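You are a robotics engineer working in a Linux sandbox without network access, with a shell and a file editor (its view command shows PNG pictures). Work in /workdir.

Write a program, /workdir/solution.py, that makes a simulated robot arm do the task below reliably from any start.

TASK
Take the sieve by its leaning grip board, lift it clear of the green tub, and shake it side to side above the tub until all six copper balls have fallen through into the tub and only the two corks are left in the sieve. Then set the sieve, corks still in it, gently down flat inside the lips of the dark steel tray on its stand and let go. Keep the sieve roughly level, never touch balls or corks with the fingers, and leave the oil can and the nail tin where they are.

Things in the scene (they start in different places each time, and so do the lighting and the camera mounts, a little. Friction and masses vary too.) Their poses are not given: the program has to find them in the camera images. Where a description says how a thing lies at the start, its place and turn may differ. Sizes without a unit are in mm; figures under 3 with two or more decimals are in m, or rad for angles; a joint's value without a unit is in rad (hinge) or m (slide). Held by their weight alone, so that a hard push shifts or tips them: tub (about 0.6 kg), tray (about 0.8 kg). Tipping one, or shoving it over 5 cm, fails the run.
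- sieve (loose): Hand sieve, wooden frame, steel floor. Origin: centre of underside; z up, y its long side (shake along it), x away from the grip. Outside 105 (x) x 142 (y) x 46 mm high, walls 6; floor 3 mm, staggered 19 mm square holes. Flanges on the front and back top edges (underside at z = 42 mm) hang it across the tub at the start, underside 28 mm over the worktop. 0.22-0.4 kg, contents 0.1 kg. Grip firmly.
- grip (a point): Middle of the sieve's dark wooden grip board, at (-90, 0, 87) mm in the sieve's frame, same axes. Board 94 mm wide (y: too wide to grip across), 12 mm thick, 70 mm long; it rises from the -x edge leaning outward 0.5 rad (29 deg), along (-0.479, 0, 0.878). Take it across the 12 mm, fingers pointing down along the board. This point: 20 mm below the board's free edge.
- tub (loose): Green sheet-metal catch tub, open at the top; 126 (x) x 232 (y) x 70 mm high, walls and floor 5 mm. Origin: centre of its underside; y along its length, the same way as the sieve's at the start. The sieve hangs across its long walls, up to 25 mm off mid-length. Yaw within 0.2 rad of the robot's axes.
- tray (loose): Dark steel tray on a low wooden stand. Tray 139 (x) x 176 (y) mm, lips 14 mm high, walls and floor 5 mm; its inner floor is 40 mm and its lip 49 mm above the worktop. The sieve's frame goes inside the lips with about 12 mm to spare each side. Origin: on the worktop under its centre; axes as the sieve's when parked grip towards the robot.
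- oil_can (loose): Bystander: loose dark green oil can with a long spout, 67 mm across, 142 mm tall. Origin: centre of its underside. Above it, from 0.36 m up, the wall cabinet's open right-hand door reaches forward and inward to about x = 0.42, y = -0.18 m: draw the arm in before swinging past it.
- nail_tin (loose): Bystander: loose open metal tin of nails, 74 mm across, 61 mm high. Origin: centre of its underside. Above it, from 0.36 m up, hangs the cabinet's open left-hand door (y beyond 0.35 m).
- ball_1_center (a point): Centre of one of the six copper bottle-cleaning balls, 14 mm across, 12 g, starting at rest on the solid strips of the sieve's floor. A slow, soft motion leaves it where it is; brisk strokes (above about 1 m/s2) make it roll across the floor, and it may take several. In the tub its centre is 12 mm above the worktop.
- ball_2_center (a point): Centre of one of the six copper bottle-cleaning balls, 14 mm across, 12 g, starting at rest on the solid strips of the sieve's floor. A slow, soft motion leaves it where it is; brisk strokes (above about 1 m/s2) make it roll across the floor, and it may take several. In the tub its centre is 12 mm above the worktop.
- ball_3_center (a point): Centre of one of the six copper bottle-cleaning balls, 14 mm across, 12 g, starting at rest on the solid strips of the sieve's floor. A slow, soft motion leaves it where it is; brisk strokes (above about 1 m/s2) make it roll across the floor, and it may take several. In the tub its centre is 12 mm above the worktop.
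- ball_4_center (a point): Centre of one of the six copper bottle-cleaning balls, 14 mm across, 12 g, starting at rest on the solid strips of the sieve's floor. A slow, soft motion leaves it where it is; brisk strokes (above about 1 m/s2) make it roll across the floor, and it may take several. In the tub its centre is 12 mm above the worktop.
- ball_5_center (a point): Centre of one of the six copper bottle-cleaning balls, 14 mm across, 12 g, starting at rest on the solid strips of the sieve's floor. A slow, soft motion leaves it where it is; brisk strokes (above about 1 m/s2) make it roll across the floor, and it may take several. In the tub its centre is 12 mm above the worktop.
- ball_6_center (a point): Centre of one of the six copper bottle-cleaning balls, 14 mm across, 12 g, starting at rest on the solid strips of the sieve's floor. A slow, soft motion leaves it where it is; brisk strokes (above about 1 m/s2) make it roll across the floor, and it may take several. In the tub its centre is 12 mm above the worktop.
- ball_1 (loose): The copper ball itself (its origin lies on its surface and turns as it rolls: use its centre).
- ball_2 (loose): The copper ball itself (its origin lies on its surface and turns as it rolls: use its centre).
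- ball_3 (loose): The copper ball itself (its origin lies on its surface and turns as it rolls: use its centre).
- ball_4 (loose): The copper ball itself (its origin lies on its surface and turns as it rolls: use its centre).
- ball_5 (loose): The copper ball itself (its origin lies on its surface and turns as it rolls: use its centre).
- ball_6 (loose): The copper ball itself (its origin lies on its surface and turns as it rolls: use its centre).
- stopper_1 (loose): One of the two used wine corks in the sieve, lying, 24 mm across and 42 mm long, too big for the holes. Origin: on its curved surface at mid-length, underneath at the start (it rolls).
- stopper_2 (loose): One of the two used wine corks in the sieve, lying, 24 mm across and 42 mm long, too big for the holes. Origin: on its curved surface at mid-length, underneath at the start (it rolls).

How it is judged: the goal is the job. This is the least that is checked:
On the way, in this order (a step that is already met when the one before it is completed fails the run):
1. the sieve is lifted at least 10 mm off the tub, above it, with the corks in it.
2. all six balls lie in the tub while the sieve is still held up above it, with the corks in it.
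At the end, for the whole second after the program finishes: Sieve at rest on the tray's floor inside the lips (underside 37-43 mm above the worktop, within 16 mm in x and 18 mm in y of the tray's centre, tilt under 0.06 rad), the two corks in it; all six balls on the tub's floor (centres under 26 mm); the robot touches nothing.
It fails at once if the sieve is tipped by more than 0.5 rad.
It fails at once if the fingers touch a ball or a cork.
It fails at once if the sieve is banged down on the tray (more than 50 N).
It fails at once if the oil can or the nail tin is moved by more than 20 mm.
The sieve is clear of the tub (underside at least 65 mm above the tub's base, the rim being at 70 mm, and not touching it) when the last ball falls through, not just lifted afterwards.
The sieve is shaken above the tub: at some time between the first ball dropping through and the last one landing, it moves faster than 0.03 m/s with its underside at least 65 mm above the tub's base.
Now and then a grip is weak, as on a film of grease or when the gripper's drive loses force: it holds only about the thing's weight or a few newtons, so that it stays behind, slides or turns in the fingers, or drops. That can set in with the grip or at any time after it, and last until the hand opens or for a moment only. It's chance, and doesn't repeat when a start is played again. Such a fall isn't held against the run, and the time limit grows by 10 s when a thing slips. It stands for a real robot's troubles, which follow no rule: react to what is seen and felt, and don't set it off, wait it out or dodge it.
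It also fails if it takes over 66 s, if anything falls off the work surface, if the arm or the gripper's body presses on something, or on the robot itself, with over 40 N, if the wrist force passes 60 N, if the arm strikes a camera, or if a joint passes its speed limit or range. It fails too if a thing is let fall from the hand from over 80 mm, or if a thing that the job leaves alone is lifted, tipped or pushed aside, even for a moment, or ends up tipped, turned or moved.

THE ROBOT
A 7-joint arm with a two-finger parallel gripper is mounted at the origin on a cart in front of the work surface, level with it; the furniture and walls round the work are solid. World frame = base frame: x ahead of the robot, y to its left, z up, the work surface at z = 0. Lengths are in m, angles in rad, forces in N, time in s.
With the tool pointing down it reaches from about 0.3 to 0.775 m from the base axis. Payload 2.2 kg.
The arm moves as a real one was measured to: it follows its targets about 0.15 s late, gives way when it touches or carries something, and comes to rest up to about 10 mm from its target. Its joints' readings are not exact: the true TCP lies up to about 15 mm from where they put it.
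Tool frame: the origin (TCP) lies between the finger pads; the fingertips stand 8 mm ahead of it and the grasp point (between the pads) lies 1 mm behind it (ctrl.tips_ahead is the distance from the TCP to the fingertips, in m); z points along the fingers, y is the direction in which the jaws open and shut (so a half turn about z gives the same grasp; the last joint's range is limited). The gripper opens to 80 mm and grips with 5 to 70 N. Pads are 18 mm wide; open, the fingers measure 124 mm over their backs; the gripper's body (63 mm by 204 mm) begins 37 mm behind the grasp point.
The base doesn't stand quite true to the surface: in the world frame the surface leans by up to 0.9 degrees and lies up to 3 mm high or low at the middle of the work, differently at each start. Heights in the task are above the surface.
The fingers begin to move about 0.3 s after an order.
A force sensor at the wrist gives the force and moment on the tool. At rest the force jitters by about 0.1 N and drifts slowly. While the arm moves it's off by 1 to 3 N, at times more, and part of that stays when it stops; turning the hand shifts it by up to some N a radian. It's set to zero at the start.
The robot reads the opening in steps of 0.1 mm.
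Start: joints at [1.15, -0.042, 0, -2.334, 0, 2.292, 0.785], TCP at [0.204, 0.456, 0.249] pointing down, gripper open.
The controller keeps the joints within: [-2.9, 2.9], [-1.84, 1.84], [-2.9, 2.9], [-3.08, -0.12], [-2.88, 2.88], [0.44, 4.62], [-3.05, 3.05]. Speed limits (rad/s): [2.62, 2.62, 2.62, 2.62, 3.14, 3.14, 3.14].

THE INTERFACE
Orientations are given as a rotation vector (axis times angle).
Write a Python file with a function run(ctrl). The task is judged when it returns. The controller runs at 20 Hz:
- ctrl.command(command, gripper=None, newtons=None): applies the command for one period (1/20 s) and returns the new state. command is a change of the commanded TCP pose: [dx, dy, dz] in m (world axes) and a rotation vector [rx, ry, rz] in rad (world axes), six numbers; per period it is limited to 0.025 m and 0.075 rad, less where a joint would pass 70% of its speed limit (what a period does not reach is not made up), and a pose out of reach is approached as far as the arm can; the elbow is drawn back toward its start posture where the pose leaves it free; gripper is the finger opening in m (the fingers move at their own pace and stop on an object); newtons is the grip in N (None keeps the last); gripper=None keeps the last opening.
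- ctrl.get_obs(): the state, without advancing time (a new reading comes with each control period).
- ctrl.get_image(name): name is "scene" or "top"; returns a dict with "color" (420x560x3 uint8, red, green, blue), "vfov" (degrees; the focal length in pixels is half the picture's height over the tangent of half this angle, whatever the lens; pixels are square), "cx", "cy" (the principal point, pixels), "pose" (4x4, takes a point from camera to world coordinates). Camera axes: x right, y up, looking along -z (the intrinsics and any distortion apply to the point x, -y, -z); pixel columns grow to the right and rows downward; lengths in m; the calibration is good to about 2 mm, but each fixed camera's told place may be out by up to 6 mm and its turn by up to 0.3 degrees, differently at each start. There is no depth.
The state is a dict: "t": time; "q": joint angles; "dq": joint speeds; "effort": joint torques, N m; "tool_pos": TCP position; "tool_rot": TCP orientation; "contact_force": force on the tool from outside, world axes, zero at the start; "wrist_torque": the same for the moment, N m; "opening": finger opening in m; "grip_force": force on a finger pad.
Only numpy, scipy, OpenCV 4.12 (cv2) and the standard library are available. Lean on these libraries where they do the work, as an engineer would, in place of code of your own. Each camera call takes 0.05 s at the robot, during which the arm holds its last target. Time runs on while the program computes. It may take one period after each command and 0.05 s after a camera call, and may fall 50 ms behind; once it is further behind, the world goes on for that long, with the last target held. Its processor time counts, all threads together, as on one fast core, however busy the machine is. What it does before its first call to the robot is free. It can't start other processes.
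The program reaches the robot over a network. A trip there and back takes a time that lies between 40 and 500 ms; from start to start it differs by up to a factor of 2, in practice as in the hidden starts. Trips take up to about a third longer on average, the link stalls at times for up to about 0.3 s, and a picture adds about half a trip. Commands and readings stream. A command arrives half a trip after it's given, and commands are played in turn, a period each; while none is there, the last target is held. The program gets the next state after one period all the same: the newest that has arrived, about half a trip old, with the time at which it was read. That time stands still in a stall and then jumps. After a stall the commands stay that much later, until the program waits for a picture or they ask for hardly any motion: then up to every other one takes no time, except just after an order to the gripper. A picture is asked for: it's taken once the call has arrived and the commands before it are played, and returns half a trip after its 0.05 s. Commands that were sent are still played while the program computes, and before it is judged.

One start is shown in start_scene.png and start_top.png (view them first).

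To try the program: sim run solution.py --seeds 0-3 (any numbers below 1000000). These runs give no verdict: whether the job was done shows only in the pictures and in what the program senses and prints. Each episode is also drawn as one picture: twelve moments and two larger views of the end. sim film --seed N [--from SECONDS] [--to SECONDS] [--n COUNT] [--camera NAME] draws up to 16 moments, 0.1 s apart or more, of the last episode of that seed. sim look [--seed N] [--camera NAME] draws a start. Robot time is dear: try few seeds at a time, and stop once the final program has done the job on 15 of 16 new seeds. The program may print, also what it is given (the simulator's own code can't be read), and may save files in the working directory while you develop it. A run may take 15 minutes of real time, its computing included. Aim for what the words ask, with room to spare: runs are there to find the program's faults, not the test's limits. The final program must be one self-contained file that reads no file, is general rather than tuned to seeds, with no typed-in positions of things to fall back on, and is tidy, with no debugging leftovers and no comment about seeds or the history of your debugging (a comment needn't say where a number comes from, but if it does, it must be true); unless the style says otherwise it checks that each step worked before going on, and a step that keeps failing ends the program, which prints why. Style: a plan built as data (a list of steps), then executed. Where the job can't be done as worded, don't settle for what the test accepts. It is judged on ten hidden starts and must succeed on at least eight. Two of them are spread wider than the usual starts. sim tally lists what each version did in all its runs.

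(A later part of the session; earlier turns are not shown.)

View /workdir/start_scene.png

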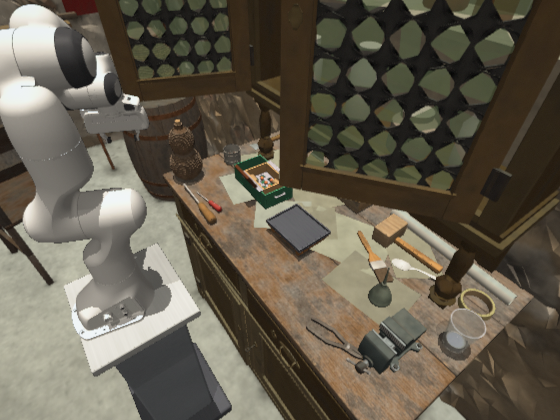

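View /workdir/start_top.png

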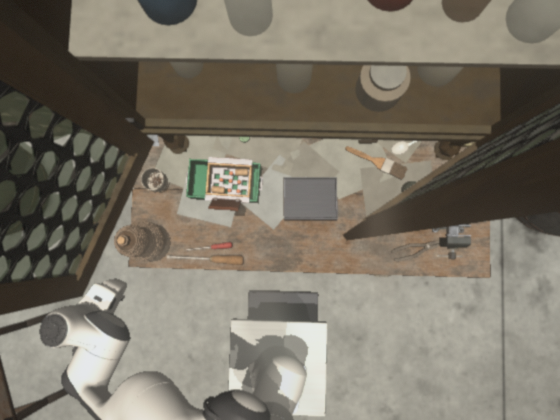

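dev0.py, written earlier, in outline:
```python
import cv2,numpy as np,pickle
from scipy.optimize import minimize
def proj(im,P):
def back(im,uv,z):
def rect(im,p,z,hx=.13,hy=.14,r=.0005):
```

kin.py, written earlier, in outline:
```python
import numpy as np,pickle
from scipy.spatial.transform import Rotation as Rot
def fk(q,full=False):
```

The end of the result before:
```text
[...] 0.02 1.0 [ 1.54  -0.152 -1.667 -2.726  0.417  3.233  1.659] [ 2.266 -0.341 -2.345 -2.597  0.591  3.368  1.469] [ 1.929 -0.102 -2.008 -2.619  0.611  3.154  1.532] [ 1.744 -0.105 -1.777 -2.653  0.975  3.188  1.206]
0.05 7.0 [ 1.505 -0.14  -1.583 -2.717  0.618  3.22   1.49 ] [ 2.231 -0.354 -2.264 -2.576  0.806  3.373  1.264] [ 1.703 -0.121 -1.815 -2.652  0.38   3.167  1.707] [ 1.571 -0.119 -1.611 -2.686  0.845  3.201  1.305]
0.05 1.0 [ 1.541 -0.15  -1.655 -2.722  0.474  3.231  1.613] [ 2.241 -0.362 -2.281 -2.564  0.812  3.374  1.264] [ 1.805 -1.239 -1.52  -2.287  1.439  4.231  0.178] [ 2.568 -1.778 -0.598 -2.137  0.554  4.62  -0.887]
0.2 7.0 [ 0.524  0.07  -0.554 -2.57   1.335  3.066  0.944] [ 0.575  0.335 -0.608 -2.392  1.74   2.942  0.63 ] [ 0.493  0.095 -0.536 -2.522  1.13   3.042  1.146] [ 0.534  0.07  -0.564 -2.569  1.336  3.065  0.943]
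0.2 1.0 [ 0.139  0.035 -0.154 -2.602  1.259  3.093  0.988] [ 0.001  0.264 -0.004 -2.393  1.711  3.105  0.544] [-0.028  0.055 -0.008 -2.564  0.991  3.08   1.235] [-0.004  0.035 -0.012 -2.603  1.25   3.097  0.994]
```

```bash
cd /workdir; python3 -c "
from dev0 import *
d=D[0];im=d['top']
cv2.imwrite('z.png',np.hstack([cv2.resize(d[n]['color'][...,::-1],None,fx=1.7,fy=1.7,interpolation=cv2.INTER_CUBIC) for n in ('top','scene')]))
for z in np.arange(.1,.4,.02):
  uv=np.array([123,240]);print(round(z,2),back(D[0]['top'],uv,z).round(3),proj(d['scene'],back(im,uv,z)).round())
for uv in [(150,150),(85,280),(347,236),(490,170)]: print(back(im,uv,.36).round(3))
"
```

View /workdir/z.png

```text
0.1 [0.441 0.489 0.1  ] [193. 148.]
0.12 [0.44  0.481 0.12 ] [193. 145.]
0.14 [0.44  0.473 0.14 ] [193. 141.]
0.16 [0.44  0.466 0.16 ] [192. 138.]
0.18 [0.439 0.458 0.18 ] [192. 134.]
0.2 [0.439 0.451 0.2  ] [192. 130.]
0.22 [0.439 0.443 0.22 ] [192. 127.]
0.24 [0.438 0.435 0.24 ] [192. 123.]
0.26 [0.438 0.428 0.26 ] [191. 118.]
0.28 [0.438 0.42  0.28 ] [191. 114.]
0.3 [0.438 0.413 0.3  ] [191. 110.]
0.32 [0.437 0.405 0.32 ] [191. 106.]
0.34 [0.437 0.397 0.34 ] [190. 101.]
0.36 [0.437 0.39  0.36 ] [190.  96.]
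0.38 [0.436 0.382 0.38 ] [190.  91.]
0.4 [0.436 0.375 0.4  ] [190.  86.]
[0.664 0.328 0.36 ]
[0.338 0.481 0.36 ]
[ 0.448 -0.167  0.36 ]
[ 0.614 -0.526  0.36 ]
```

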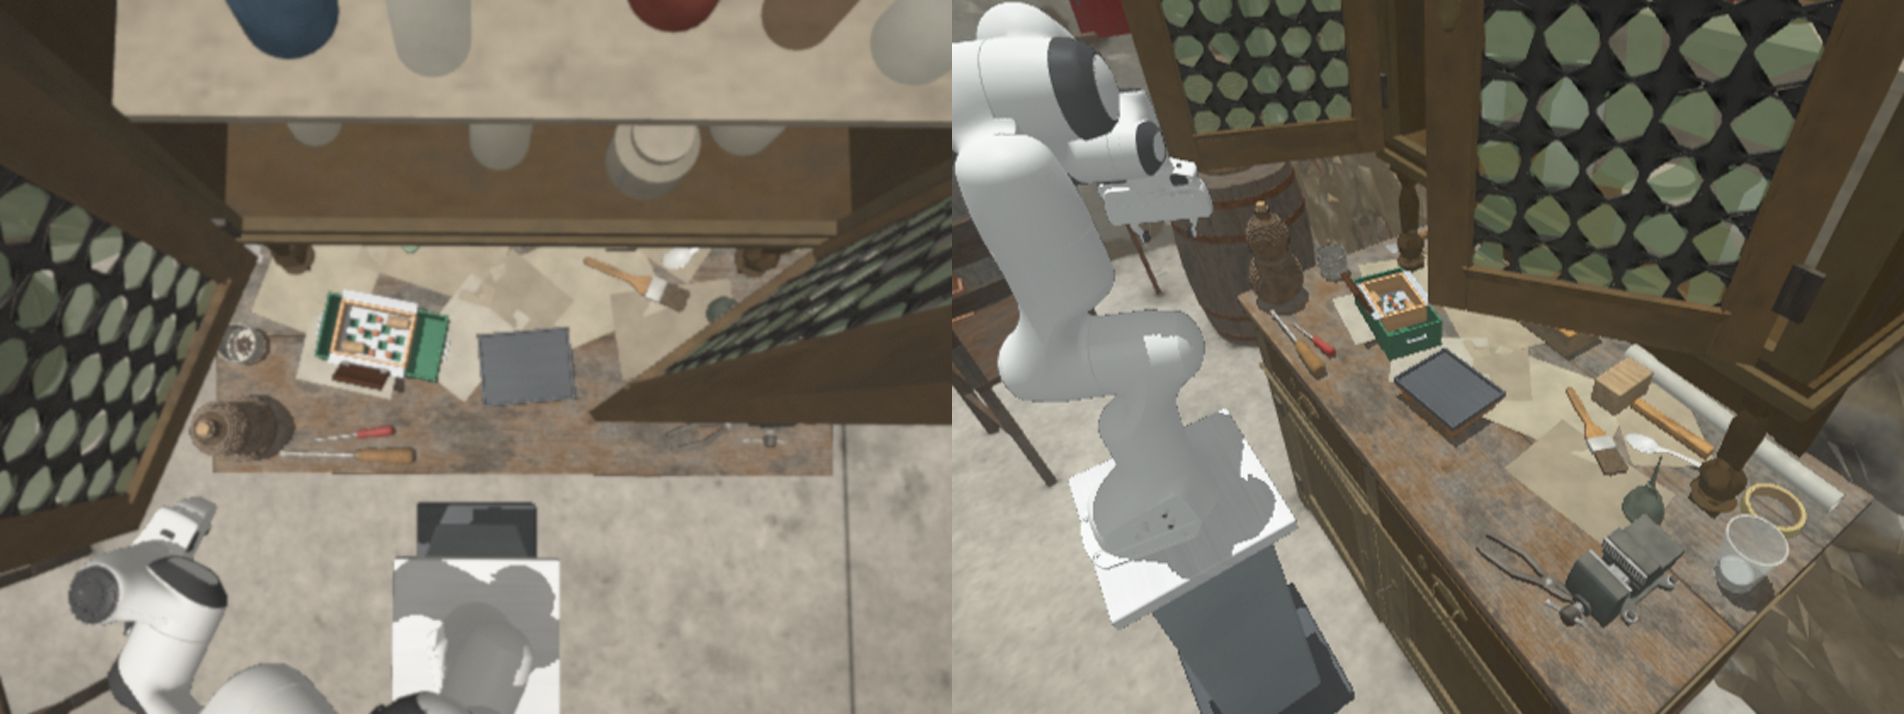

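```bash
cd /workdir; cat > paths.py <<'E'
from kin import *
from multiprocessing import Pool
import itertools
np.set_printoptions(precision=2,suppress=True,linewidth=220)
def GR(yaw,tilt=.5): return Rot.from_euler('z',yaw)*Rot.from_euler('y',-tilt)*Rot.from_matrix(np.c_[[0,1,0],[1,0,0],[0,0,-1]])
def run(via,case):
    x,y,a,x2,y2,a2=case
    q=Q0.copy();S=[];Q=[];W=[]
    def mv(p,R,T):
        nonlocal q
        p0,R0,_=fk(q);R0=Rot.from_matrix(R0);w=(R*R0.inv()).as_rotvec();n=int(T*20);ss=np.diff((1-np.cos(np.pi*np.arange(n+1)/n))/2);m=0
        for s in ss:
            q,u=step(q,np.r_[s*(p-p0),s*w],.005,.003,2);m=max(m,u);Q.append(q)
        S.append(m)
    g=np.r_[x,y,.028]+Rot.from_euler('z',a).apply([-.09,0,.087]);R=GR(a);z=R.apply([0,0,1])
    g2=np.r_[x2,y2,.04]+Rot.from_euler('z',a2).apply([-.09,0,.087])
    for p,ya,ti in via: mv(np.array(p),GR(ya,ti),1.6)
    mv(g-.05*z,R,2.4);mv(g,R,1.2);qa=q;mv(g+[0,0,.065],R,1.5);qb=q
    cond=np.abs(np.linalg.pinv(fk(q)[2])@np.r_[R.apply([.3,0,0]),0,0,0]/(VM*.7)).max()
    mv(g2+[0,0,.055],GR(a2),3);mv(g2,GR(a2),2);Q=np.array(Q)
    return np.r_[S[-5:],cond,min((Q-LO).min(),(HI-Q).min())],qa,qb,q
rng=np.random.default_rng(0);C=[]
for i in range(24):
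    A=[rng.uniform(.49,.62),rng.uniform(.08,.28),rng.uniform(-.2,.2)];B=[rng.uniform(.49,.62),max(-.14,A[1]-rng.uniform(.23,.33)),rng.uniform(-.2,.2)]
    C.append(A+B if i%2 else B+A)
def ev(v):
    r=[run(v,c) for c in C];M=np.array([x[0] for x in r]);return v,M,r
if __name__=='__main__':
  V=[[((x,y,.25),ya,ti)] for x,y in ((.27,.27),(.33,.27),(.38,.25),(.42,.2)) for ya in (-.4,0,.5) for ti in (0,.25,.5)]
  for v,M,r in Pool(4).map(ev,V):
    print(v,'max',M.max(0)[:6],'n>1',(M[:,:5]>1).sum(0),'margin',M[:,6].min().round(2),'q3',np.percentile([x[1][2] for x in r],[0,25,50,75,100]))
E
OMP_NUM_THREADS=1 python3 paths.py
```

```text
[((0.27, 0.27, 0.25), -0.4, 0)] max [3.69 1.62 2.25 3.57 1.07 1.57] n>1 [10  1  5 15  1] margin 0.0 q3 [-2.6  -1.25 -0.46 -0.25  0.17]
[((0.27, 0.27, 0.25), -0.4, 0.25)] max [4.5  3.18 2.13 3.23 1.32 1.58] n>1 [ 8  2  5 15  1] margin 0.0 q3 [-2.71 -2.32 -0.36 -0.27  0.36]
[((0.27, 0.27, 0.25), -0.4, 0.5)] max [3.43 2.71 1.75 3.2  1.59 1.6 ] n>1 [ 9  1  3 10  1] margin 0.0 q3 [-2.61 -0.95 -0.35 -0.23  0.32]
[((0.27, 0.27, 0.25), 0, 0)] max [4.11 1.46 1.88 3.57 1.11 1.56] n>1 [ 9  2  5 16  1] margin 0.0 q3 [-2.79 -2.2  -0.47 -0.24  0.18]
[((0.27, 0.27, 0.25), 0, 0.25)] max [3.81 1.82 2.51 3.23 1.33 1.57] n>1 [ 8  2  5 15  1] margin 0.0 q3 [-2.73 -2.27 -0.34 -0.22  0.38]
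[((0.27, 0.27, 0.25), 0, 0.5)] max [2.7  2.76 1.95 3.17 1.69 1.59] n>1 [ 7  1  5 11  1] margin 0.0 q3 [-2.65 -0.59 -0.3  -0.2   0.33]
[((0.27, 0.27, 0.25), 0.5, 0)] max [3.41 1.12 1.74 3.55 1.15 1.56] n>1 [ 8  2  5 16  1] margin 0.0 q3 [-2.76 -2.16 -0.48 -0.23  0.2 ]
[((0.27, 0.27, 0.25), 0.5, 0.25)] max [2.5  1.11 2.54 3.23 1.2  1.56] n>1 [ 8  2  5 16  1] margin 0.0 q3 [-2.73 -2.2  -0.33 -0.15  0.39]
[((0.27, 0.27, 0.25), 0.5, 0.5)] max [2.53 1.46 2.17 3.32 1.35 1.56] n>1 [ 7  1  4 15  1] margin 0.0 q3 [-2.71 -2.29 -0.19 -0.1   0.38]
[((0.33, 0.27, 0.25), -0.4, 0)] max [3.6  1.75 2.29 3.54 1.13 1.57] n>1 [ 9  1  5 14  1] margin 0.0 q3 [-2.58 -1.26 -0.46 -0.3   0.16]
[((0.33, 0.27, 0.25), -0.4, 0.25)] max [4.84 2.59 2.02 3.36 1.19 1.58] n>1 [ 8  2  6 14  1] margin 0.0 q3 [-2.6  -1.05 -0.38 -0.28  0.37]
[((0.33, 0.27, 0.25), -0.4, 0.5)] max [3.59 2.5  1.74 3.22 1.45 1.6 ] n>1 [ 9  1  5 10  1] margin 0.0 q3 [-2.6  -0.67 -0.38 -0.26  0.33]
[((0.33, 0.27, 0.25), 0, 0)] max [3.48 1.46 1.97 3.57 1.16 1.56] n>1 [ 9  1  5 14  1] margin 0.0 q3 [-2.57 -1.21 -0.49 -0.29  0.18]
[((0.33, 0.27, 0.25), 0, 0.25)] max [4.05 2.   2.4  3.49 1.07 1.57] n>1 [ 7  2  6 16  1] margin 0.0 q3 [-2.77 -2.26 -0.41 -0.25  0.38]
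[((0.33, 0.27, 0.25), 0, 0.5)] max [2.94 2.84 1.9  3.2  1.54 1.59] n>1 [ 7  1  5 11  1] margin 0.0 q3 [-2.63 -0.62 -0.34 -0.24  0.35]
[((0.33, 0.27, 0.25), 0.5, 0)] max [3.48 1.16 1.9  4.27 1.18 3.24] n>1 [ 7  1  5 15  1] margin 0.0 q3 [-2.55 -1.09 -0.54 -0.28  0.2 ]
[((0.33, 0.27, 0.25), 0.5, 0.25)] max [2.62 1.38 1.91 3.79 1.13 3.28] n>1 [ 7  2  5 16  1] margin 0.0 q3 [-2.73 -2.18 -0.41 -0.21  0.38]
[((0.33, 0.27, 0.25), 0.5, 0.5)] max [2.23 1.56 2.4  3.18 1.64 1.56] n>1 [ 3  1  4 15  1] margin 0.0 q3 [-2.72 -2.27 -0.27 -0.15  0.39]
[((0.38, 0.25, 0.25), -0.4, 0)] max [3.07 1.82 2.34 3.56 1.16 1.56] n>1 [ 8  1  5 14  1] margin 0.0 q3 [-2.41 -0.81 -0.5  -0.3   0.17]
[((0.38, 0.25, 0.25), -0.4, 0.25)] max [4.17 2.64 1.99 3.57 1.08 1.58] n>1 [ 8  1  5 15  1] margin 0.0 q3 [-2.59 -1.24 -0.43 -0.3   0.38]
[((0.38, 0.25, 0.25), -0.4, 0.5)] max [4.09 2.54 1.74 3.22 1.43 1.59] n>1 [ 8  1  5 10  1] margin 0.0 q3 [-2.59 -0.65 -0.39 -0.27  0.34]
[((0.38, 0.25, 0.25), 0, 0)] max [3.13 1.51 1.98 4.37 1.18 3.19] n>1 [ 7  1  5 13  1] margin 0.0 q3 [-2.39 -0.74 -0.52 -0.32  0.18]
[((0.38, 0.25, 0.25), 0, 0.25)] max [4.09 2.05 2.35 3.57 1.12 1.57] n>1 [ 7  1  5 14  1] margin 0.0 q3 [-2.59 -1.26 -0.46 -0.3   0.16]
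[((0.38, 0.25, 0.25), 0, 0.5)] max [2.98 2.84 1.89 3.22 1.44 1.58] n>1 [ 7  1  5 11  1] margin 0.0 q3 [-2.62 -0.67 -0.35 -0.26  0.36]
[((0.38, 0.25, 0.25), 0.5, 0)] max [3.31 1.23 1.95 4.96 1.23 3.26] n>1 [ 7  2  5 13  1] margin 0.0 q3 [-2.36 -0.72 -0.55 -0.32  0.2 ]
[((0.38, 0.25, 0.25), 0.5, 0.25)] max [2.96 1.14 2.22 4.   1.18 1.55] n>1 [ 6  1  5 16  1] margin 0.0 q3 [-2.74 -2.15 -0.53 -0.26  0.2 ]
[((0.38, 0.25, 0.25), 0.5, 0.5)] max [1.86 1.4  2.67 3.22 1.19 1.56] n>1 [ 3  1  6 16  1] margin 0.0 q3 [-2.73 -2.24 -0.33 -0.19  0.4 ]
[((0.42, 0.2, 0.25), -0.4, 0)] max [2.03 1.82 2.37 4.09 1.18 3.25] n>1 [ 7  1  5 14  1] margin 0.0 q3 [-2.39 -0.81 -0.56 -0.34  0.17]
[((0.42, 0.2, 0.25), -0.4, 0.25)] max [4.3  2.59 2.03 3.58 1.1  1.58] n>1 [ 7  1  4 14  1] margin 0.0 q3 [-2.46 -0.89 -0.46 -0.3   0.16]
[((0.42, 0.2, 0.25), -0.4, 0.5)] max [4.44 2.85 1.77 3.22 1.4  1.59] n>1 [ 7  1  5 10  1] margin 0.0 q3 [-2.58 -0.64 -0.38 -0.27  0.35]
[((0.42, 0.2, 0.25), 0, 0)] max [1.91 1.53 1.9  4.93 1.17 3.25] n>1 [ 6  1  5 13  1] margin 0.0 q3 [-2.36 -0.78 -0.56 -0.35  0.18]
[((0.42, 0.2, 0.25), 0, 0.25)] max [3.16 2.   2.4  3.89 1.16 1.57] n>1 [ 5  1  5 14  1] margin 0.0 q3 [-2.57 -1.22 -0.47 -0.31  0.16]
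[((0.42, 0.2, 0.25), 0, 0.5)] max [3.87 2.82 1.93 3.22 1.33 1.58] n>1 [ 8  2  5 14  1] margin 0.0 q3 [-2.7  -2.34 -0.37 -0.29  0.37]
[((0.42, 0.2, 0.25), 0.5, 0)] max [2.14 1.77 1.92 5.09 1.28 1.56] n>1 [ 7  2  3 13  1] margin 0.0 q3 [-2.48 -1.23 -0.59 -0.44  0.21]
[((0.42, 0.2, 0.25), 0.5, 0.25)] max [3.4  1.64 1.95 4.26 1.2  1.56] n>1 [ 6  2  4 16  1] margin 0.0 q3 [-2.74 -2.26 -0.6  -0.4   0.21]
[((0.42, 0.2, 0.25), 0.5, 0.5)] max [2.1  1.09 1.59 3.47 1.15 3.03] n>1 [ 5  1  5 16  1] margin 0.0 q3 [-2.73 -2.2  -0.38 -0.18  0.22]
```

```bash
cd /workdir; cat > paths2.py <<'E'
from kin import *
from paths import GR,C
from multiprocessing import Pool
np.set_printoptions(precision=2,suppress=True,linewidth=220)
def run(via,case,k=.003):
    x,y,a,x2,y2,a2=case
    q=Q0.copy();S=[];Q=[]
    def mv(p,R):
        nonlocal q
        p0,R0,_=fk(q);R0=Rot.from_matrix(R0);w=(R*R0.inv()).as_rotvec();s=0;n=0;d=np.r_[p-p0,w]
        while s<1 and n<300:
            u=min(1-s,.01/np.linalg.norm(d[:3]),.05/(1e-9+np.linalg.norm(w)),1/np.max(abs(np.linalg.pinv(fk(q)[2])@d)/(VM*.45*.05)))
            q,_=step(q,u*d,.005,k,2);s+=u;n+=1;Q.append(q)
        S.append(n/20)
    g=np.r_[x,y,.028]+Rot.from_euler('z',a).apply([-.09,0,.087]);R=GR(a);z=R.apply([0,0,1])
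    g2=np.r_[x2,y2,.04]+Rot.from_euler('z',a2).apply([-.09,0,.087])
    for p,ya,ti in via: mv(np.array(p),GR(ya,ti))
    mv(g-.04*z,R);mv(g,R);qa=q;mv(g+[0,0,.065],R);qb=q
    mv(g2+[0,0,.055],GR(a2));mv(g2,GR(a2));Q=np.array(Q);m=np.minimum(Q-LO,HI-Q).min(0)
    return np.array(S),m,qa,q
def f(a): return run(*a)
if __name__=='__main__':
 for via in ([((.38,.25,.25),.5,.5)],[((.30,.27,.25),-.4,.5)]):
  for c,r in zip(C,Pool(4).map(f,[(via,c) for c in C])): print(np.array(c),r[0],r[1].argmin()+1,r[1].min().round(2),r[2],r[3])
  print()
E
OMP_NUM_THREADS=1 python3 paths2.py
```

```text
[ 0.49 -0.14  0.17  0.57  0.13 -0.18] [1.4  2.15 0.5  0.65 2.15 0.3 ] 4 0.09 [ 1.56 -0.32 -2.21 -2.81 -0.56  3.37 -1.1 ] [ 0.14  0.21  0.07 -2.45 -1.5   2.94  1.05]
[ 0.57  0.23  0.02  0.61 -0.09 -0.2 ] [1.4  0.8  0.2  0.35 1.5  0.3 ] 4 0.3 [ 0.63  0.31 -0.3  -2.37 -1.48  3.07  1.02] [ 0.21  0.3  -0.45 -2.55 -0.58  3.36 -0.17]
[ 0.51 -0.14  0.02  0.6   0.09  0.09] [1.4  2.3  0.6  0.85 2.7  0.65] 1 0.0 [ 1.88 -0.27 -2.35 -2.82 -0.21  3.45 -1.12] [ 2.88 -0.3  -2.87 -2.36 -1.78  3.15  0.84]
[ 0.53  0.16 -0.19  0.51 -0.13  0.06] [1.4  0.95 0.2  0.35 2.   0.75] 4 0.24 [ 0.47  0.18 -0.16 -2.51 -1.56  2.93  1.24] [ 1.72 -0.23 -2.26 -2.83 -0.47  3.41 -0.95]
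[ 0.62 -0.14  0.06  0.57  0.16  0.2 ] [1.4  2.4  0.3  0.4  2.05 0.65] 1 0.0 [ 2.25 -0.4  -2.62 -2.5  -0.28  3.3  -1.01] [ 2.88 -0.27 -2.81 -2.4  -1.87  3.12  0.95]
[ 0.58  0.16 -0.15  0.58 -0.12 -0.08] [1.4  0.9  0.2  0.35 2.45 0.65] 4 0.3 [ 0.53  0.28 -0.3  -2.4  -1.47  3.03  1.07] [-0.65  0.25  0.35 -2.65 -0.14  3.38 -0.89]
[ 0.54 -0.03 -0.07  0.55  0.26  0.17] [1.4  1.95 0.25 0.9  1.35 0.3 ] 4 0.22 [-0.32  0.22  0.16 -2.4  -2.65  3.18  1.77] [ 1.15  0.47 -0.79 -2.13 -2.36  3.38  1.96]
[ 0.57  0.15 -0.04  0.61 -0.11  0.05] [1.4  0.9  0.2  0.45 2.15 0.5 ] 4 0.3 [ 0.46  0.26 -0.28 -2.41 -1.73  3.1   1.18] [-0.8   0.31  0.48 -2.57 -0.31  3.32 -0.89]
[ 0.52 -0.07 -0.18  0.5   0.25  0.11] [1.4  1.95 0.35 1.   1.6  0.3 ] 5 0.09 [-0.24  0.19  0.03 -2.42 -2.75  3.17  1.93] [ 1.43  0.41 -0.99 -2.3  -2.4   3.33  2.1 ]
[ 0.53  0.11 -0.02  0.59 -0.14 -0.18] [1.4 1.  0.3 0.6 1.8 0.4] 4 0.28 [ 0.27  0.19 -0.17 -2.48 -2.08  3.1   1.42] [-0.37  0.26  0.09 -2.61 -0.12  3.37 -0.77]
[ 0.57 -0.14  0.07  0.54  0.12 -0.16] [1.4  2.25 0.45 0.6  1.95 0.35] 4 0.19 [ 2.05 -0.34 -2.49 -2.65 -0.29  3.36 -1.06] [ 0.92  0.21 -0.76 -2.52 -1.59  3.11  1.18]
[ 0.52  0.27 -0.05  0.5  -0.02  0.17] [1.4  0.9  0.2  0.35 1.85 0.95] 4 0.16 [ 0.64  0.24 -0.13 -2.44 -1.42  2.91  1.15] [ 1.88 -0.17 -2.11 -2.92 -0.17  3.47 -1.05]
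[ 0.55 -0.02  0.2   0.55  0.27 -0.  ] [1.4  2.   0.55 0.85 2.   0.3 ] 4 0.2 [ 2.21 -0.27 -2.38 -2.79 -0.05  3.45 -1.16] [ 0.82  0.27 -0.36 -2.4  -1.27  3.    0.94]
[ 0.61  0.17  0.1   0.55 -0.11  0.11] [1.4  0.95 0.25 0.4  2.35 0.65] 4 0.3 [ 0.77  0.41 -0.62 -2.38 -1.12  3.33  0.52] [-1.13  0.28  0.66 -2.68 -0.59  3.35 -0.81]
[ 0.61 -0.01  0.09  0.54  0.23  0.08] [1.4  2.5  0.25 0.35 2.1  0.4 ] 1 0.0 [ 2.69 -0.32 -2.72 -2.59  0.2   3.39 -1.16] [ 2.9  -0.25 -2.58 -2.45 -1.66  2.91  1.02]
[ 0.61  0.27 -0.19  0.6  -0.05  0.18] [1.4  0.9  0.2  0.35 2.6  0.5 ] 4 0.3 [ 0.75  0.42 -0.26 -2.2  -0.97  2.88  0.85] [-0.88  0.32  0.62 -2.6  -0.28  3.32 -1.01]
[ 0.6  -0.   -0.11  0.51  0.27  0.16] [1.4  1.45 0.4  0.9  1.35 0.35] 4 0.28 [ 0.01  0.31 -0.16 -2.3  -2.1   3.21  1.3 ] [ 0.54  0.2  -0.1  -2.47 -1.61  3.03  1.08]
[ 0.59  0.26 -0.09  0.56 -0.01  0.17] [1.4  0.85 0.2  0.35 4.4  1.  ] 4 0.3 [ 0.72  0.38 -0.29 -2.28 -1.12  2.96  0.87] [-0.48  0.2   0.25 -2.73 -0.55  3.42 -0.64]
[ 0.49 -0.08 -0.19  0.5   0.23  0.05] [1.4  1.9  0.6  1.7  1.45 0.3 ] 5 0.0 [ 0.03  0.14 -0.17 -2.48 -2.88  3.16  2.35] [ 1.53  0.43 -1.11 -2.36 -2.27  3.34  2.02]
[ 0.59  0.18  0.17  0.5  -0.13 -0.17] [ 1.4   0.85  0.5   0.85  1.5  15.  ] 4 0.27 [ 0.48  0.36 -0.33 -2.26 -1.92  3.25  1.19] [ 0.22 -0.01 -0.79 -2.68 -1.59  3.32  0.45]
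[ 0.56 -0.09 -0.1   0.53  0.17  0.19] [1.4  2.35 0.25 0.9  1.2  0.65] 4 0.22 [-0.72  0.3   0.36 -2.35 -2.32  3.18  1.25] [ 0.52  0.23 -0.34 -2.36 -2.36  3.23  1.62]
[ 0.61  0.13 -0.15  0.53 -0.14  0.02] [1.4  0.95 0.2  0.35 2.1  0.75] 4 0.27 [ 0.54  0.33 -0.39 -2.36 -1.43  3.1   0.98] [ 1.79 -0.26 -2.22 -2.79 -0.14  3.39 -1.16]
[ 0.54 -0.12  0.05  0.6   0.19 -0.08] [1.4  2.25 0.5  0.75 1.8  0.3 ] 4 0.17 [ 2.05 -0.29 -2.44 -2.75 -0.17  3.42 -1.11] [ 1.14  0.38 -0.81 -2.47 -0.63  3.2   0.37]
[ 0.61  0.15  0.02  0.57 -0.14 -0.14] [1.4  0.95 0.2  0.4  2.3  0.8 ] 4 0.3 [ 0.71  0.4  -0.58 -2.33 -1.35  3.27  0.79] [-0.6   0.23  0.28 -2.69 -0.11  3.4  -0.86]

[ 0.49 -0.14  0.17  0.57  0.13 -0.18] [1.05 3.   0.25 0.45 4.3  1.9 ] 1 0.0 [ 1.59 -0.42 -2.32 -2.5  -2.06  3.26  0.3 ] [ 2.9  -0.2  -2.9  -2.13 -2.88  3.36  3.05]
[ 0.57  0.23  0.02  0.61 -0.09 -0.2 ] [1.05 1.   0.25 0.35 1.5  0.3 ] 4 0.36 [ 0.65  0.31 -0.33 -2.37 -1.47  3.08  1.02] [ 0.21  0.3  -0.44 -2.55 -0.56  3.36 -0.19]
[ 0.51 -0.14  0.02  0.6   0.09  0.09] [1.05 2.85 0.25 0.9  1.35 0.4 ] 4 0.09 [ 1.47 -0.5  -2.12 -2.53 -2.01  3.07  0.4 ] [ 2.25 -0.42 -2.27 -2.39 -1.77  2.93  0.7 ]
[ 0.53  0.16 -0.19  0.51 -0.13  0.06] [1.05 0.9  0.25 0.35 1.9  0.75] 4 0.25 [ 0.6   0.19 -0.29 -2.51 -1.55  2.96  1.24] [ 1.74 -0.22 -2.29 -2.82 -0.51  3.41 -0.92]
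[ 0.62 -0.14  0.06  0.57  0.16  0.2 ] [1.05 4.15 0.3  0.4  2.2  0.7 ] 1 0.0 [ 2.24 -0.4  -2.58 -2.5  -0.11  3.3  -1.16] [ 2.88 -0.27 -2.81 -2.4  -1.87  3.12  0.94]
[ 0.58  0.16 -0.15  0.58 -0.12 -0.08] [1.05 1.15 0.25 0.35 2.5  0.65] 4 0.35 [ 0.6   0.29 -0.36 -2.4  -1.46  3.05  1.07] [-0.66  0.26  0.37 -2.65 -0.13  3.38 -0.91]
[ 0.54 -0.03 -0.07  0.55  0.26  0.17] [1.05 2.2  0.3  0.7  1.35 0.3 ] 5 0.07 [-0.26  0.22  0.11 -2.39 -2.73  3.19  1.86] [ 1.12  0.46 -0.72 -2.1  -2.54  3.38  2.15]
[ 0.57  0.15 -0.04  0.61 -0.11  0.05] [1.05 1.15 0.25 0.45 2.2  0.5 ] 4 0.33 [ 0.54  0.27 -0.37 -2.41 -1.73  3.12  1.19] [-0.8   0.31  0.49 -2.57 -0.28  3.32 -0.92]
[ 0.52 -0.07 -0.18  0.5   0.25  0.11] [1.05 2.2  0.4  0.8  1.6  0.3 ] 5 0.0 [-0.18  0.19 -0.02 -2.42 -2.82  3.18  2.02] [ 1.41  0.41 -0.95 -2.27 -2.53  3.34  2.25]
[ 0.53  0.11 -0.02  0.59 -0.14 -0.18] [1.05 1.15 0.35 0.65 1.95 0.4 ] 4 0.27 [ 0.42  0.2  -0.31 -2.46 -2.12  3.13  1.49] [-0.4   0.26  0.13 -2.61 -0.06  3.37 -0.82]
[ 0.57 -0.14  0.07  0.54  0.12 -0.16] [1.05 3.4  0.25 0.35 1.5  0.3 ] 4 0.15 [ 0.2   0.5  -0.81 -2.4  -1.4   3.75  0.2 ] [ 1.34  0.46 -1.18 -2.4  -1.92  3.36  1.65]
[ 0.52  0.27 -0.05  0.5  -0.02  0.17] [1.05 0.75 0.25 0.35 1.8  0.95] 4 0.16 [ 0.72  0.24 -0.22 -2.44 -1.4   2.92  1.15] [ 1.89 -0.17 -2.11 -2.92 -0.18  3.47 -1.05]
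[ 0.55 -0.02  0.2   0.55  0.27 -0.  ] [1.05 2.95 0.25 0.55 1.55 0.3 ] 4 0.18 [ 1.66 -0.57 -2.06 -2.52 -1.95  2.97  0.37] [ 1.4   0.38 -0.9  -2.5  -0.64  3.18  0.46]
[ 0.61  0.17  0.1   0.55 -0.11  0.11] [1.05 1.3  0.25 0.5  2.3  0.65] 4 0.35 [ 0.68  0.41 -0.55 -2.31 -1.42  3.3   0.79] [-1.12  0.28  0.65 -2.68 -0.62  3.35 -0.79]
[ 0.61 -0.01  0.09  0.54  0.23  0.08] [1.05 2.3  0.5  1.   1.3  0.35] 4 0.25 [ 0.07  0.35 -0.34 -2.47 -1.05  3.44  0.01] [-0.2   0.25  0.53 -2.44 -1.65  2.92  1.02]
[ 0.61  0.27 -0.19  0.6  -0.05  0.18] [1.05 1.15 0.2  0.35 2.6  0.5 ] 4 0.36 [ 0.71  0.42 -0.22 -2.2  -1.    2.87  0.86] [-0.87  0.32  0.62 -2.6  -0.29  3.32 -0.99]
[ 0.6  -0.   -0.11  0.51  0.27  0.16] [1.05 1.7  0.45 0.9  1.35 0.3 ] 4 0.27 [ 0.02  0.31 -0.17 -2.29 -2.11  3.21  1.32] [ 1.52  0.49 -1.12 -2.35 -1.84  3.4   1.52]
[ 0.59  0.26 -0.09  0.56 -0.01  0.17] [1.05 1.1  0.2  0.35 4.25 1.  ] 4 0.33 [ 0.7   0.37 -0.26 -2.27 -1.14  2.96  0.88] [-0.48  0.2   0.25 -2.73 -0.55  3.42 -0.64]
[ 0.49 -0.08 -0.19  0.5   0.23  0.05] [1.05 1.95 0.95 1.45 1.35 0.3 ] 5 0.0 [ 0.12  0.14 -0.23 -2.48 -2.88  3.17  2.48] [ 1.52  0.43 -1.09 -2.34 -2.35  3.34  2.11]
[ 0.59  0.18  0.17  0.5  -0.13 -0.17] [ 1.05  1.2   0.4   0.75  1.5  15.  ] 4 0.27 [ 0.45  0.35 -0.3  -2.27 -1.9   3.24  1.16] [ 0.02 -0.01 -0.6  -2.69 -1.58  3.32  0.44]
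[ 0.56 -0.09 -0.1   0.53  0.17  0.19] [1.05 2.55 0.25 0.6  1.2  0.45] 5 0.15 [-0.6   0.3   0.27 -2.31 -2.46  3.21  1.43] [ 0.62  0.25 -0.39 -2.32 -2.58  3.25  1.89]
[ 0.61  0.13 -0.15  0.53 -0.14  0.02] [1.05 1.3  0.25 0.35 2.1  0.75] 4 0.27 [ 0.57  0.33 -0.42 -2.36 -1.41  3.11  0.97] [ 1.79 -0.26 -2.22 -2.79 -0.14  3.39 -1.16]
[ 0.54 -0.12  0.05  0.6   0.19 -0.08] [1.05 3.   0.3  0.55 1.65 0.3 ] 4 0.14 [ 1.53 -0.57 -2.1  -2.49 -1.88  3.    0.28] [ 2.43 -0.54 -2.09 -2.34 -1.66  2.57  0.96]
[ 0.61  0.15  0.02  0.57 -0.14 -0.14] [1.05 1.3  0.2  0.45 2.3  0.8 ] 4 0.35 [ 0.61  0.38 -0.49 -2.32 -1.44  3.23  0.85] [-0.59  0.22  0.28 -2.69 -0.12  3.4  -0.85]
```

```bash
cd /workdir; cat > nul.py <<'E'
from kin import *
np.set_printoptions(precision=3,suppress=True,linewidth=220)
for S in (0,3):
    log,pics=pickle.load(open('exp%d.pkl'%S,'rb'))
    for i in range(30,len(log)-12,20):
        q=np.mean([o['q'] for o in log[i:i+11]],0);J=fk(q)[2];n=np.linalg.svd(J)[2][-1];n*=np.sign(n[4])
        print(round(log[i]['t'],1),q,n,'pull',(n@(Q0-q)).round(3),'q3',(-n[2]*q[2]).round(3),'rate',(n@(log[i+11]['q']-log[i]['q'])/11).round(4))
E
python3 nul.py; python3 -c "
from dev0 import *
o=[]
for d in D[:8]:
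  o.append(rect(d['top'],(.52,-.28,0),.36,.16,.2,.001)[...,::-1].copy())
  o[-1][::50]=255;o[-1][:,::50]=255
cv2.imwrite('z.png',np.vstack([np.hstack(o[:4]),np.hstack(o[4:])]))"
```

View /workdir/z.png

```text
1.8 [ 0.767 -0.546  0.054 -2.867 -0.057  2.598  1.859] [-0.482 -0.015  0.568 -0.005  0.546  0.015 -0.383] pull 0.212 q3 -0.031 rate -0.0003
2.8 [ 0.379 -0.39   0.282 -2.868 -0.204  2.858  2.425] [-0.422 -0.054  0.545 -0.021  0.591  0.038 -0.414] pull 0.268 q3 -0.154 rate -0.0031
3.8 [-1.003 -0.263  1.553 -2.664 -0.092  3.032  3.016] [ 0.004 -0.15   0.145 -0.014  0.783  0.016 -0.585] pull 1.113 q3 -0.225 rate 0.0257
5.0 [-1.197 -0.31   1.755 -2.635  0.02   3.042  3.028] [ 0.086 -0.145  0.062  0.003  0.786 -0.003 -0.592] pull 1.367 q3 -0.11 rate -0.0002
6.0 [-1.666 -0.397  2.192 -2.567  0.027  3.152  3.028] [ 0.124 -0.069  0.026  0.004  0.777 -0.003 -0.613] pull 1.625 q3 -0.058 rate -0.0002
7.3 [-1.676 -0.4    2.201 -2.564  0.028  3.154  3.028] [ 0.122 -0.067  0.028  0.004  0.776 -0.003 -0.614] pull 1.619 q3 -0.061 rate 0.0
8.3 [-1.68  -0.4    2.201 -2.557  0.031  3.165  3.028] [ 0.112 -0.062  0.038  0.005  0.776 -0.003 -0.617] pull 1.575 q3 -0.083 rate -0.0
9.5 [-1.674 -0.4    2.194 -2.557  0.031  3.165  3.028] [ 0.111 -0.062  0.038  0.005  0.776 -0.003 -0.617] pull 1.571 q3 -0.084 rate 0.0003
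10.5 [-1.432 -0.367  1.947 -2.56   0.03   3.077  3.028] [ 0.132 -0.123  0.007  0.005  0.78  -0.005 -0.599] pull 1.612 q3 -0.014 rate 0.0012
11.5 [-1.313 -0.346  1.824 -2.565  0.023  3.035  3.028] [ 0.114 -0.153  0.02   0.004  0.782 -0.004 -0.593] pull 1.514 q3 -0.036 rate 0.0
12.8 [-1.292 -0.332  1.811 -2.564  0.035  3.021  3.002] [ 0.118 -0.163  0.014  0.005  0.782 -0.006 -0.59 ] pull 1.501 q3 -0.026 rate 0.0032
13.8 [-1.285 -0.332  1.797 -2.571  0.079  3.01   2.954] [ 0.11  -0.17   0.021  0.012  0.782 -0.015 -0.588] pull 1.409 q3 -0.038 rate 0.0017
14.8 [-1.28  -0.334  1.808 -2.564  0.104  3.01   2.939] [ 0.113 -0.171  0.017  0.016  0.782 -0.02  -0.588] pull 1.398 q3 -0.03 rate 0.0004
15.8 [-1.281 -0.339  1.81  -2.564  0.114  3.009  2.937] [ 0.112 -0.171  0.017  0.017  0.782 -0.022 -0.588] pull 1.386 q3 -0.031 rate 0.0006
17.1 [-1.28  -0.34   1.805 -2.568  0.114  3.009  2.931] [ 0.109 -0.171  0.021  0.017  0.782 -0.022 -0.588] pull 1.368 q3 -0.038 rate 0.0007
18.1 [-1.278 -0.34   1.798 -2.569  0.127  3.011  2.916] [ 0.103 -0.171  0.027  0.019  0.782 -0.024 -0.589] pull 1.326 q3 -0.049 rate 0.0002
19.1 [-1.277 -0.342  1.801 -2.566  0.133  3.009  2.915] [ 0.105 -0.172  0.025  0.02   0.782 -0.025 -0.588] pull 1.329 q3 -0.045 rate 0.0001
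20.1 [-1.276 -0.343  1.812 -2.561  0.133  3.006  2.923] [ 0.111 -0.174  0.017  0.02   0.782 -0.026 -0.588] pull 1.363 q3 -0.03 rate -0.0004
21.3 [-1.276 -0.347  1.803 -2.567  0.133  3.005  2.915] [ 0.106 -0.175  0.023  0.02   0.782 -0.026 -0.587] pull 1.333 q3 -0.042 rate 0.0006
22.1 [-1.264 -0.334  1.787 -2.576  0.133  3.016  2.906] [ 0.097 -0.168  0.035  0.02   0.783 -0.025 -0.589] pull 1.291 q3 -0.062 rate 0.0004
23.3 [-1.272 -0.339  1.794 -2.572  0.133  3.011  2.912] [ 0.101 -0.171  0.03   0.02   0.783 -0.025 -0.589] pull 1.31 q3 -0.054 rate 0.0009
24.1 [-1.273 -0.344  1.795 -2.572  0.133  3.007  2.918] [ 0.102 -0.173  0.029  0.02   0.783 -0.026 -0.588] pull 1.316 q3 -0.051 rate 0.0004
25.6 [-1.282 -0.345  1.812 -2.569  0.133  3.008  2.917] [ 0.11  -0.172  0.021  0.02   0.782 -0.025 -0.588] pull 1.349 q3 -0.037 rate -0.0003
26.6 [-1.435 -0.346  1.962 -2.564  0.136  3.087  2.917] [ 0.129 -0.12   0.01   0.021  0.779 -0.02  -0.601] pull 1.474 q3 -0.019 rate -0.0006
27.6 [-1.636 -0.39   2.183 -2.568  0.156  3.161  2.917] [ 0.107 -0.069  0.041  0.025  0.776 -0.017 -0.616] pull 1.395 q3 -0.09 rate 0.0002
28.4 [-1.687 -0.394  2.232 -2.562  0.161  3.198  2.917] [ 0.075 -0.047  0.075  0.026  0.773 -0.014 -0.623] pull 1.251 q3 -0.167 rate 0.0
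29.9 [-1.705 -0.43   2.259 -2.562  0.161  3.198  2.922] [ 0.072 -0.047  0.078  0.026  0.773 -0.014 -0.623] pull 1.236 q3 -0.177 rate 0.0
30.9 [-1.641 -0.427  2.198 -2.565  0.161  3.187  2.924] [ 0.076 -0.054  0.074  0.026  0.774 -0.015 -0.621] pull 1.25 q3 -0.162 rate -0.0002
1.8 [ 0.797 -0.547 -0.    -2.867 -0.     2.592  1.693] [-0.483  0.     0.569 -0.     0.545  0.    -0.383] pull 0.177 q3 0.0 rate 0.0006
2.8 [ 0.459 -0.529 -0.144 -3.006 -0.011  2.86   1.766] [-0.309  0.022  0.49  -0.001  0.677  0.002 -0.453] pull 0.318 q3 0.071 rate -0.003
3.8 [ 1.177 -0.162 -1.306 -2.779  0.314  3.192  1.698] [ 0.016  0.045  0.157  0.047  0.779 -0.025 -0.603] pull 0.56 q3 0.205 rate -0.0039
5.1 [ 1.575 -0.158 -1.725 -2.731  0.328  3.218  1.719] [ 0.122  0.028  0.044  0.05   0.776 -0.022 -0.614] pull 0.387 q3 0.077 rate 0.0011
6.0 [ 2.26  -0.292 -2.38  -2.637  0.398  3.324  1.653] [-0.05  -0.037  0.202  0.063  0.741 -0.001 -0.635] pull 0.803 q3 0.48 rate 0.0091
7.3 [ 2.271 -0.3   -2.372 -2.624  0.5    3.328  1.562] [-0.038 -0.04   0.183  0.079  0.739 -0.001 -0.641] pull 0.619 q3 0.434 rate 0.0049
8.3 [ 2.271 -0.302 -2.357 -2.61   0.56   3.334  1.517] [-0.038 -0.044  0.177  0.088  0.735  0.001 -0.645] pull 0.533 q3 0.418 rate 0.0029
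9.7 [ 2.268 -0.303 -2.345 -2.606  0.595  3.334  1.491] [-0.031 -0.044  0.167  0.093  0.735  0.001 -0.648] pull 0.459 q3 0.393 rate 0.0011
10.7 [ 2.086 -0.193 -2.17  -2.618  0.559  3.232  1.546] [ 0.223  0.024 -0.09   0.083  0.746 -0.038 -0.614] pull -0.29 q3 -0.195 rate -0.0182
11.7 [ 1.79  -0.148 -1.919 -2.651  0.341  3.18   1.737] [ 0.238  0.056 -0.091  0.051  0.755 -0.031 -0.598] pull 0.036 q3 -0.174 rate -0.0141
13.0 [ 1.745 -0.143 -1.889 -2.661  0.212  3.17   1.854] [ 0.203  0.059 -0.048  0.032  0.767 -0.02  -0.602] pull 0.303 q3 -0.091 rate -0.0062
14.0 [ 1.721 -0.132 -1.891 -2.662  0.138  3.165  1.914] [ 0.201  0.062 -0.044  0.021  0.769 -0.013 -0.601] pull 0.399 q3 -0.084 rate -0.0024
14.9 [ 1.712 -0.139 -1.888 -2.662  0.104  3.165  1.934] [ 0.18   0.062 -0.022  0.016  0.773 -0.01  -0.604] pull 0.491 q3 -0.042 rate -0.0024
16.0 [ 1.72  -0.14  -1.884 -2.665  0.089  3.165  1.958] [ 0.173  0.062 -0.014  0.014  0.775 -0.009 -0.605] pull 0.533 q3 -0.027 rate -0.0011
17.2 [ 1.708 -0.135 -1.885 -2.665  0.089  3.165  1.951] [ 0.178  0.062 -0.02   0.014  0.774 -0.009 -0.604] pull 0.517 q3 -0.037 rate 0.0001
18.2 [ 1.713 -0.138 -1.893 -2.662  0.075  3.163  1.962] [ 0.177  0.063 -0.019  0.011  0.774 -0.007 -0.604] pull 0.533 q3 -0.036 rate -0.0011
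19.2 [ 1.712 -0.139 -1.893 -2.661  0.068  3.162  1.966] [ 0.175  0.064 -0.017  0.011  0.774 -0.007 -0.604] pull 0.546 q3 -0.032 rate -0.0002
20.2 [ 1.716 -0.137 -1.887 -2.664  0.066  3.162  1.977] [ 0.174  0.064 -0.016  0.01   0.775 -0.007 -0.604] pull 0.556 q3 -0.03 rate 0.0002
21.5 [ 1.704 -0.134 -1.886 -2.664  0.066  3.162  1.963] [ 0.178  0.064 -0.019  0.01   0.774 -0.007 -0.604] pull 0.54 q3 -0.036 rate 0.0005
22.5 [ 1.712 -0.137 -1.894 -2.661  0.068  3.162  1.966] [ 0.178  0.064 -0.02   0.01   0.774 -0.007 -0.604] pull 0.539 q3 -0.038 rate 0.0004
23.5 [ 1.711 -0.138 -1.894 -2.661  0.066  3.163  1.967] [ 0.175  0.063 -0.017  0.01   0.774 -0.007 -0.604] pull 0.548 q3 -0.032 rate 0.0004
24.5 [ 1.701 -0.135 -1.889 -2.664  0.064  3.162  1.969] [ 0.177  0.063 -0.019  0.01   0.774 -0.006 -0.604] pull 0.547 q3 -0.035 rate 0.0002
25.8 [ 1.746 -0.135 -1.929 -2.664  0.064  3.165  1.968] [ 0.19   0.061 -0.032  0.01   0.772 -0.006 -0.603] pull 0.502 q3 -0.062 rate 0.0026
26.8 [ 2.113 -0.159 -2.287 -2.664  0.092  3.248  1.947] [ 0.065  0.006  0.1    0.015  0.772 -0.005 -0.624] pull 0.83 q3 0.229 rate 0.0096
27.8 [ 2.286 -0.272 -2.422 -2.65   0.298  3.342  1.74 ] [-0.111 -0.043  0.265  0.047  0.725  0.003 -0.622] pull 1.15 q3 0.643 rate 0.0129
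28.8 [ 2.302 -0.291 -2.399 -2.631  0.473  3.366  1.585] [-0.123 -0.059  0.267  0.073  0.712  0.011 -0.631] pull 0.944 q3 0.64 rate 0.0089
30.1 [ 2.296 -0.34  -2.379 -2.611  0.564  3.368  1.498] [-0.097 -0.063  0.233  0.088  0.715  0.015 -0.643] pull 0.711 q3 0.555 rate 0.005
31.1 [ 2.241 -0.332 -2.315 -2.61   0.616  3.367  1.454] [-0.08  -0.066  0.214  0.096  0.717  0.016 -0.648] pull 0.565 q3 0.496 rate 0.0054
```

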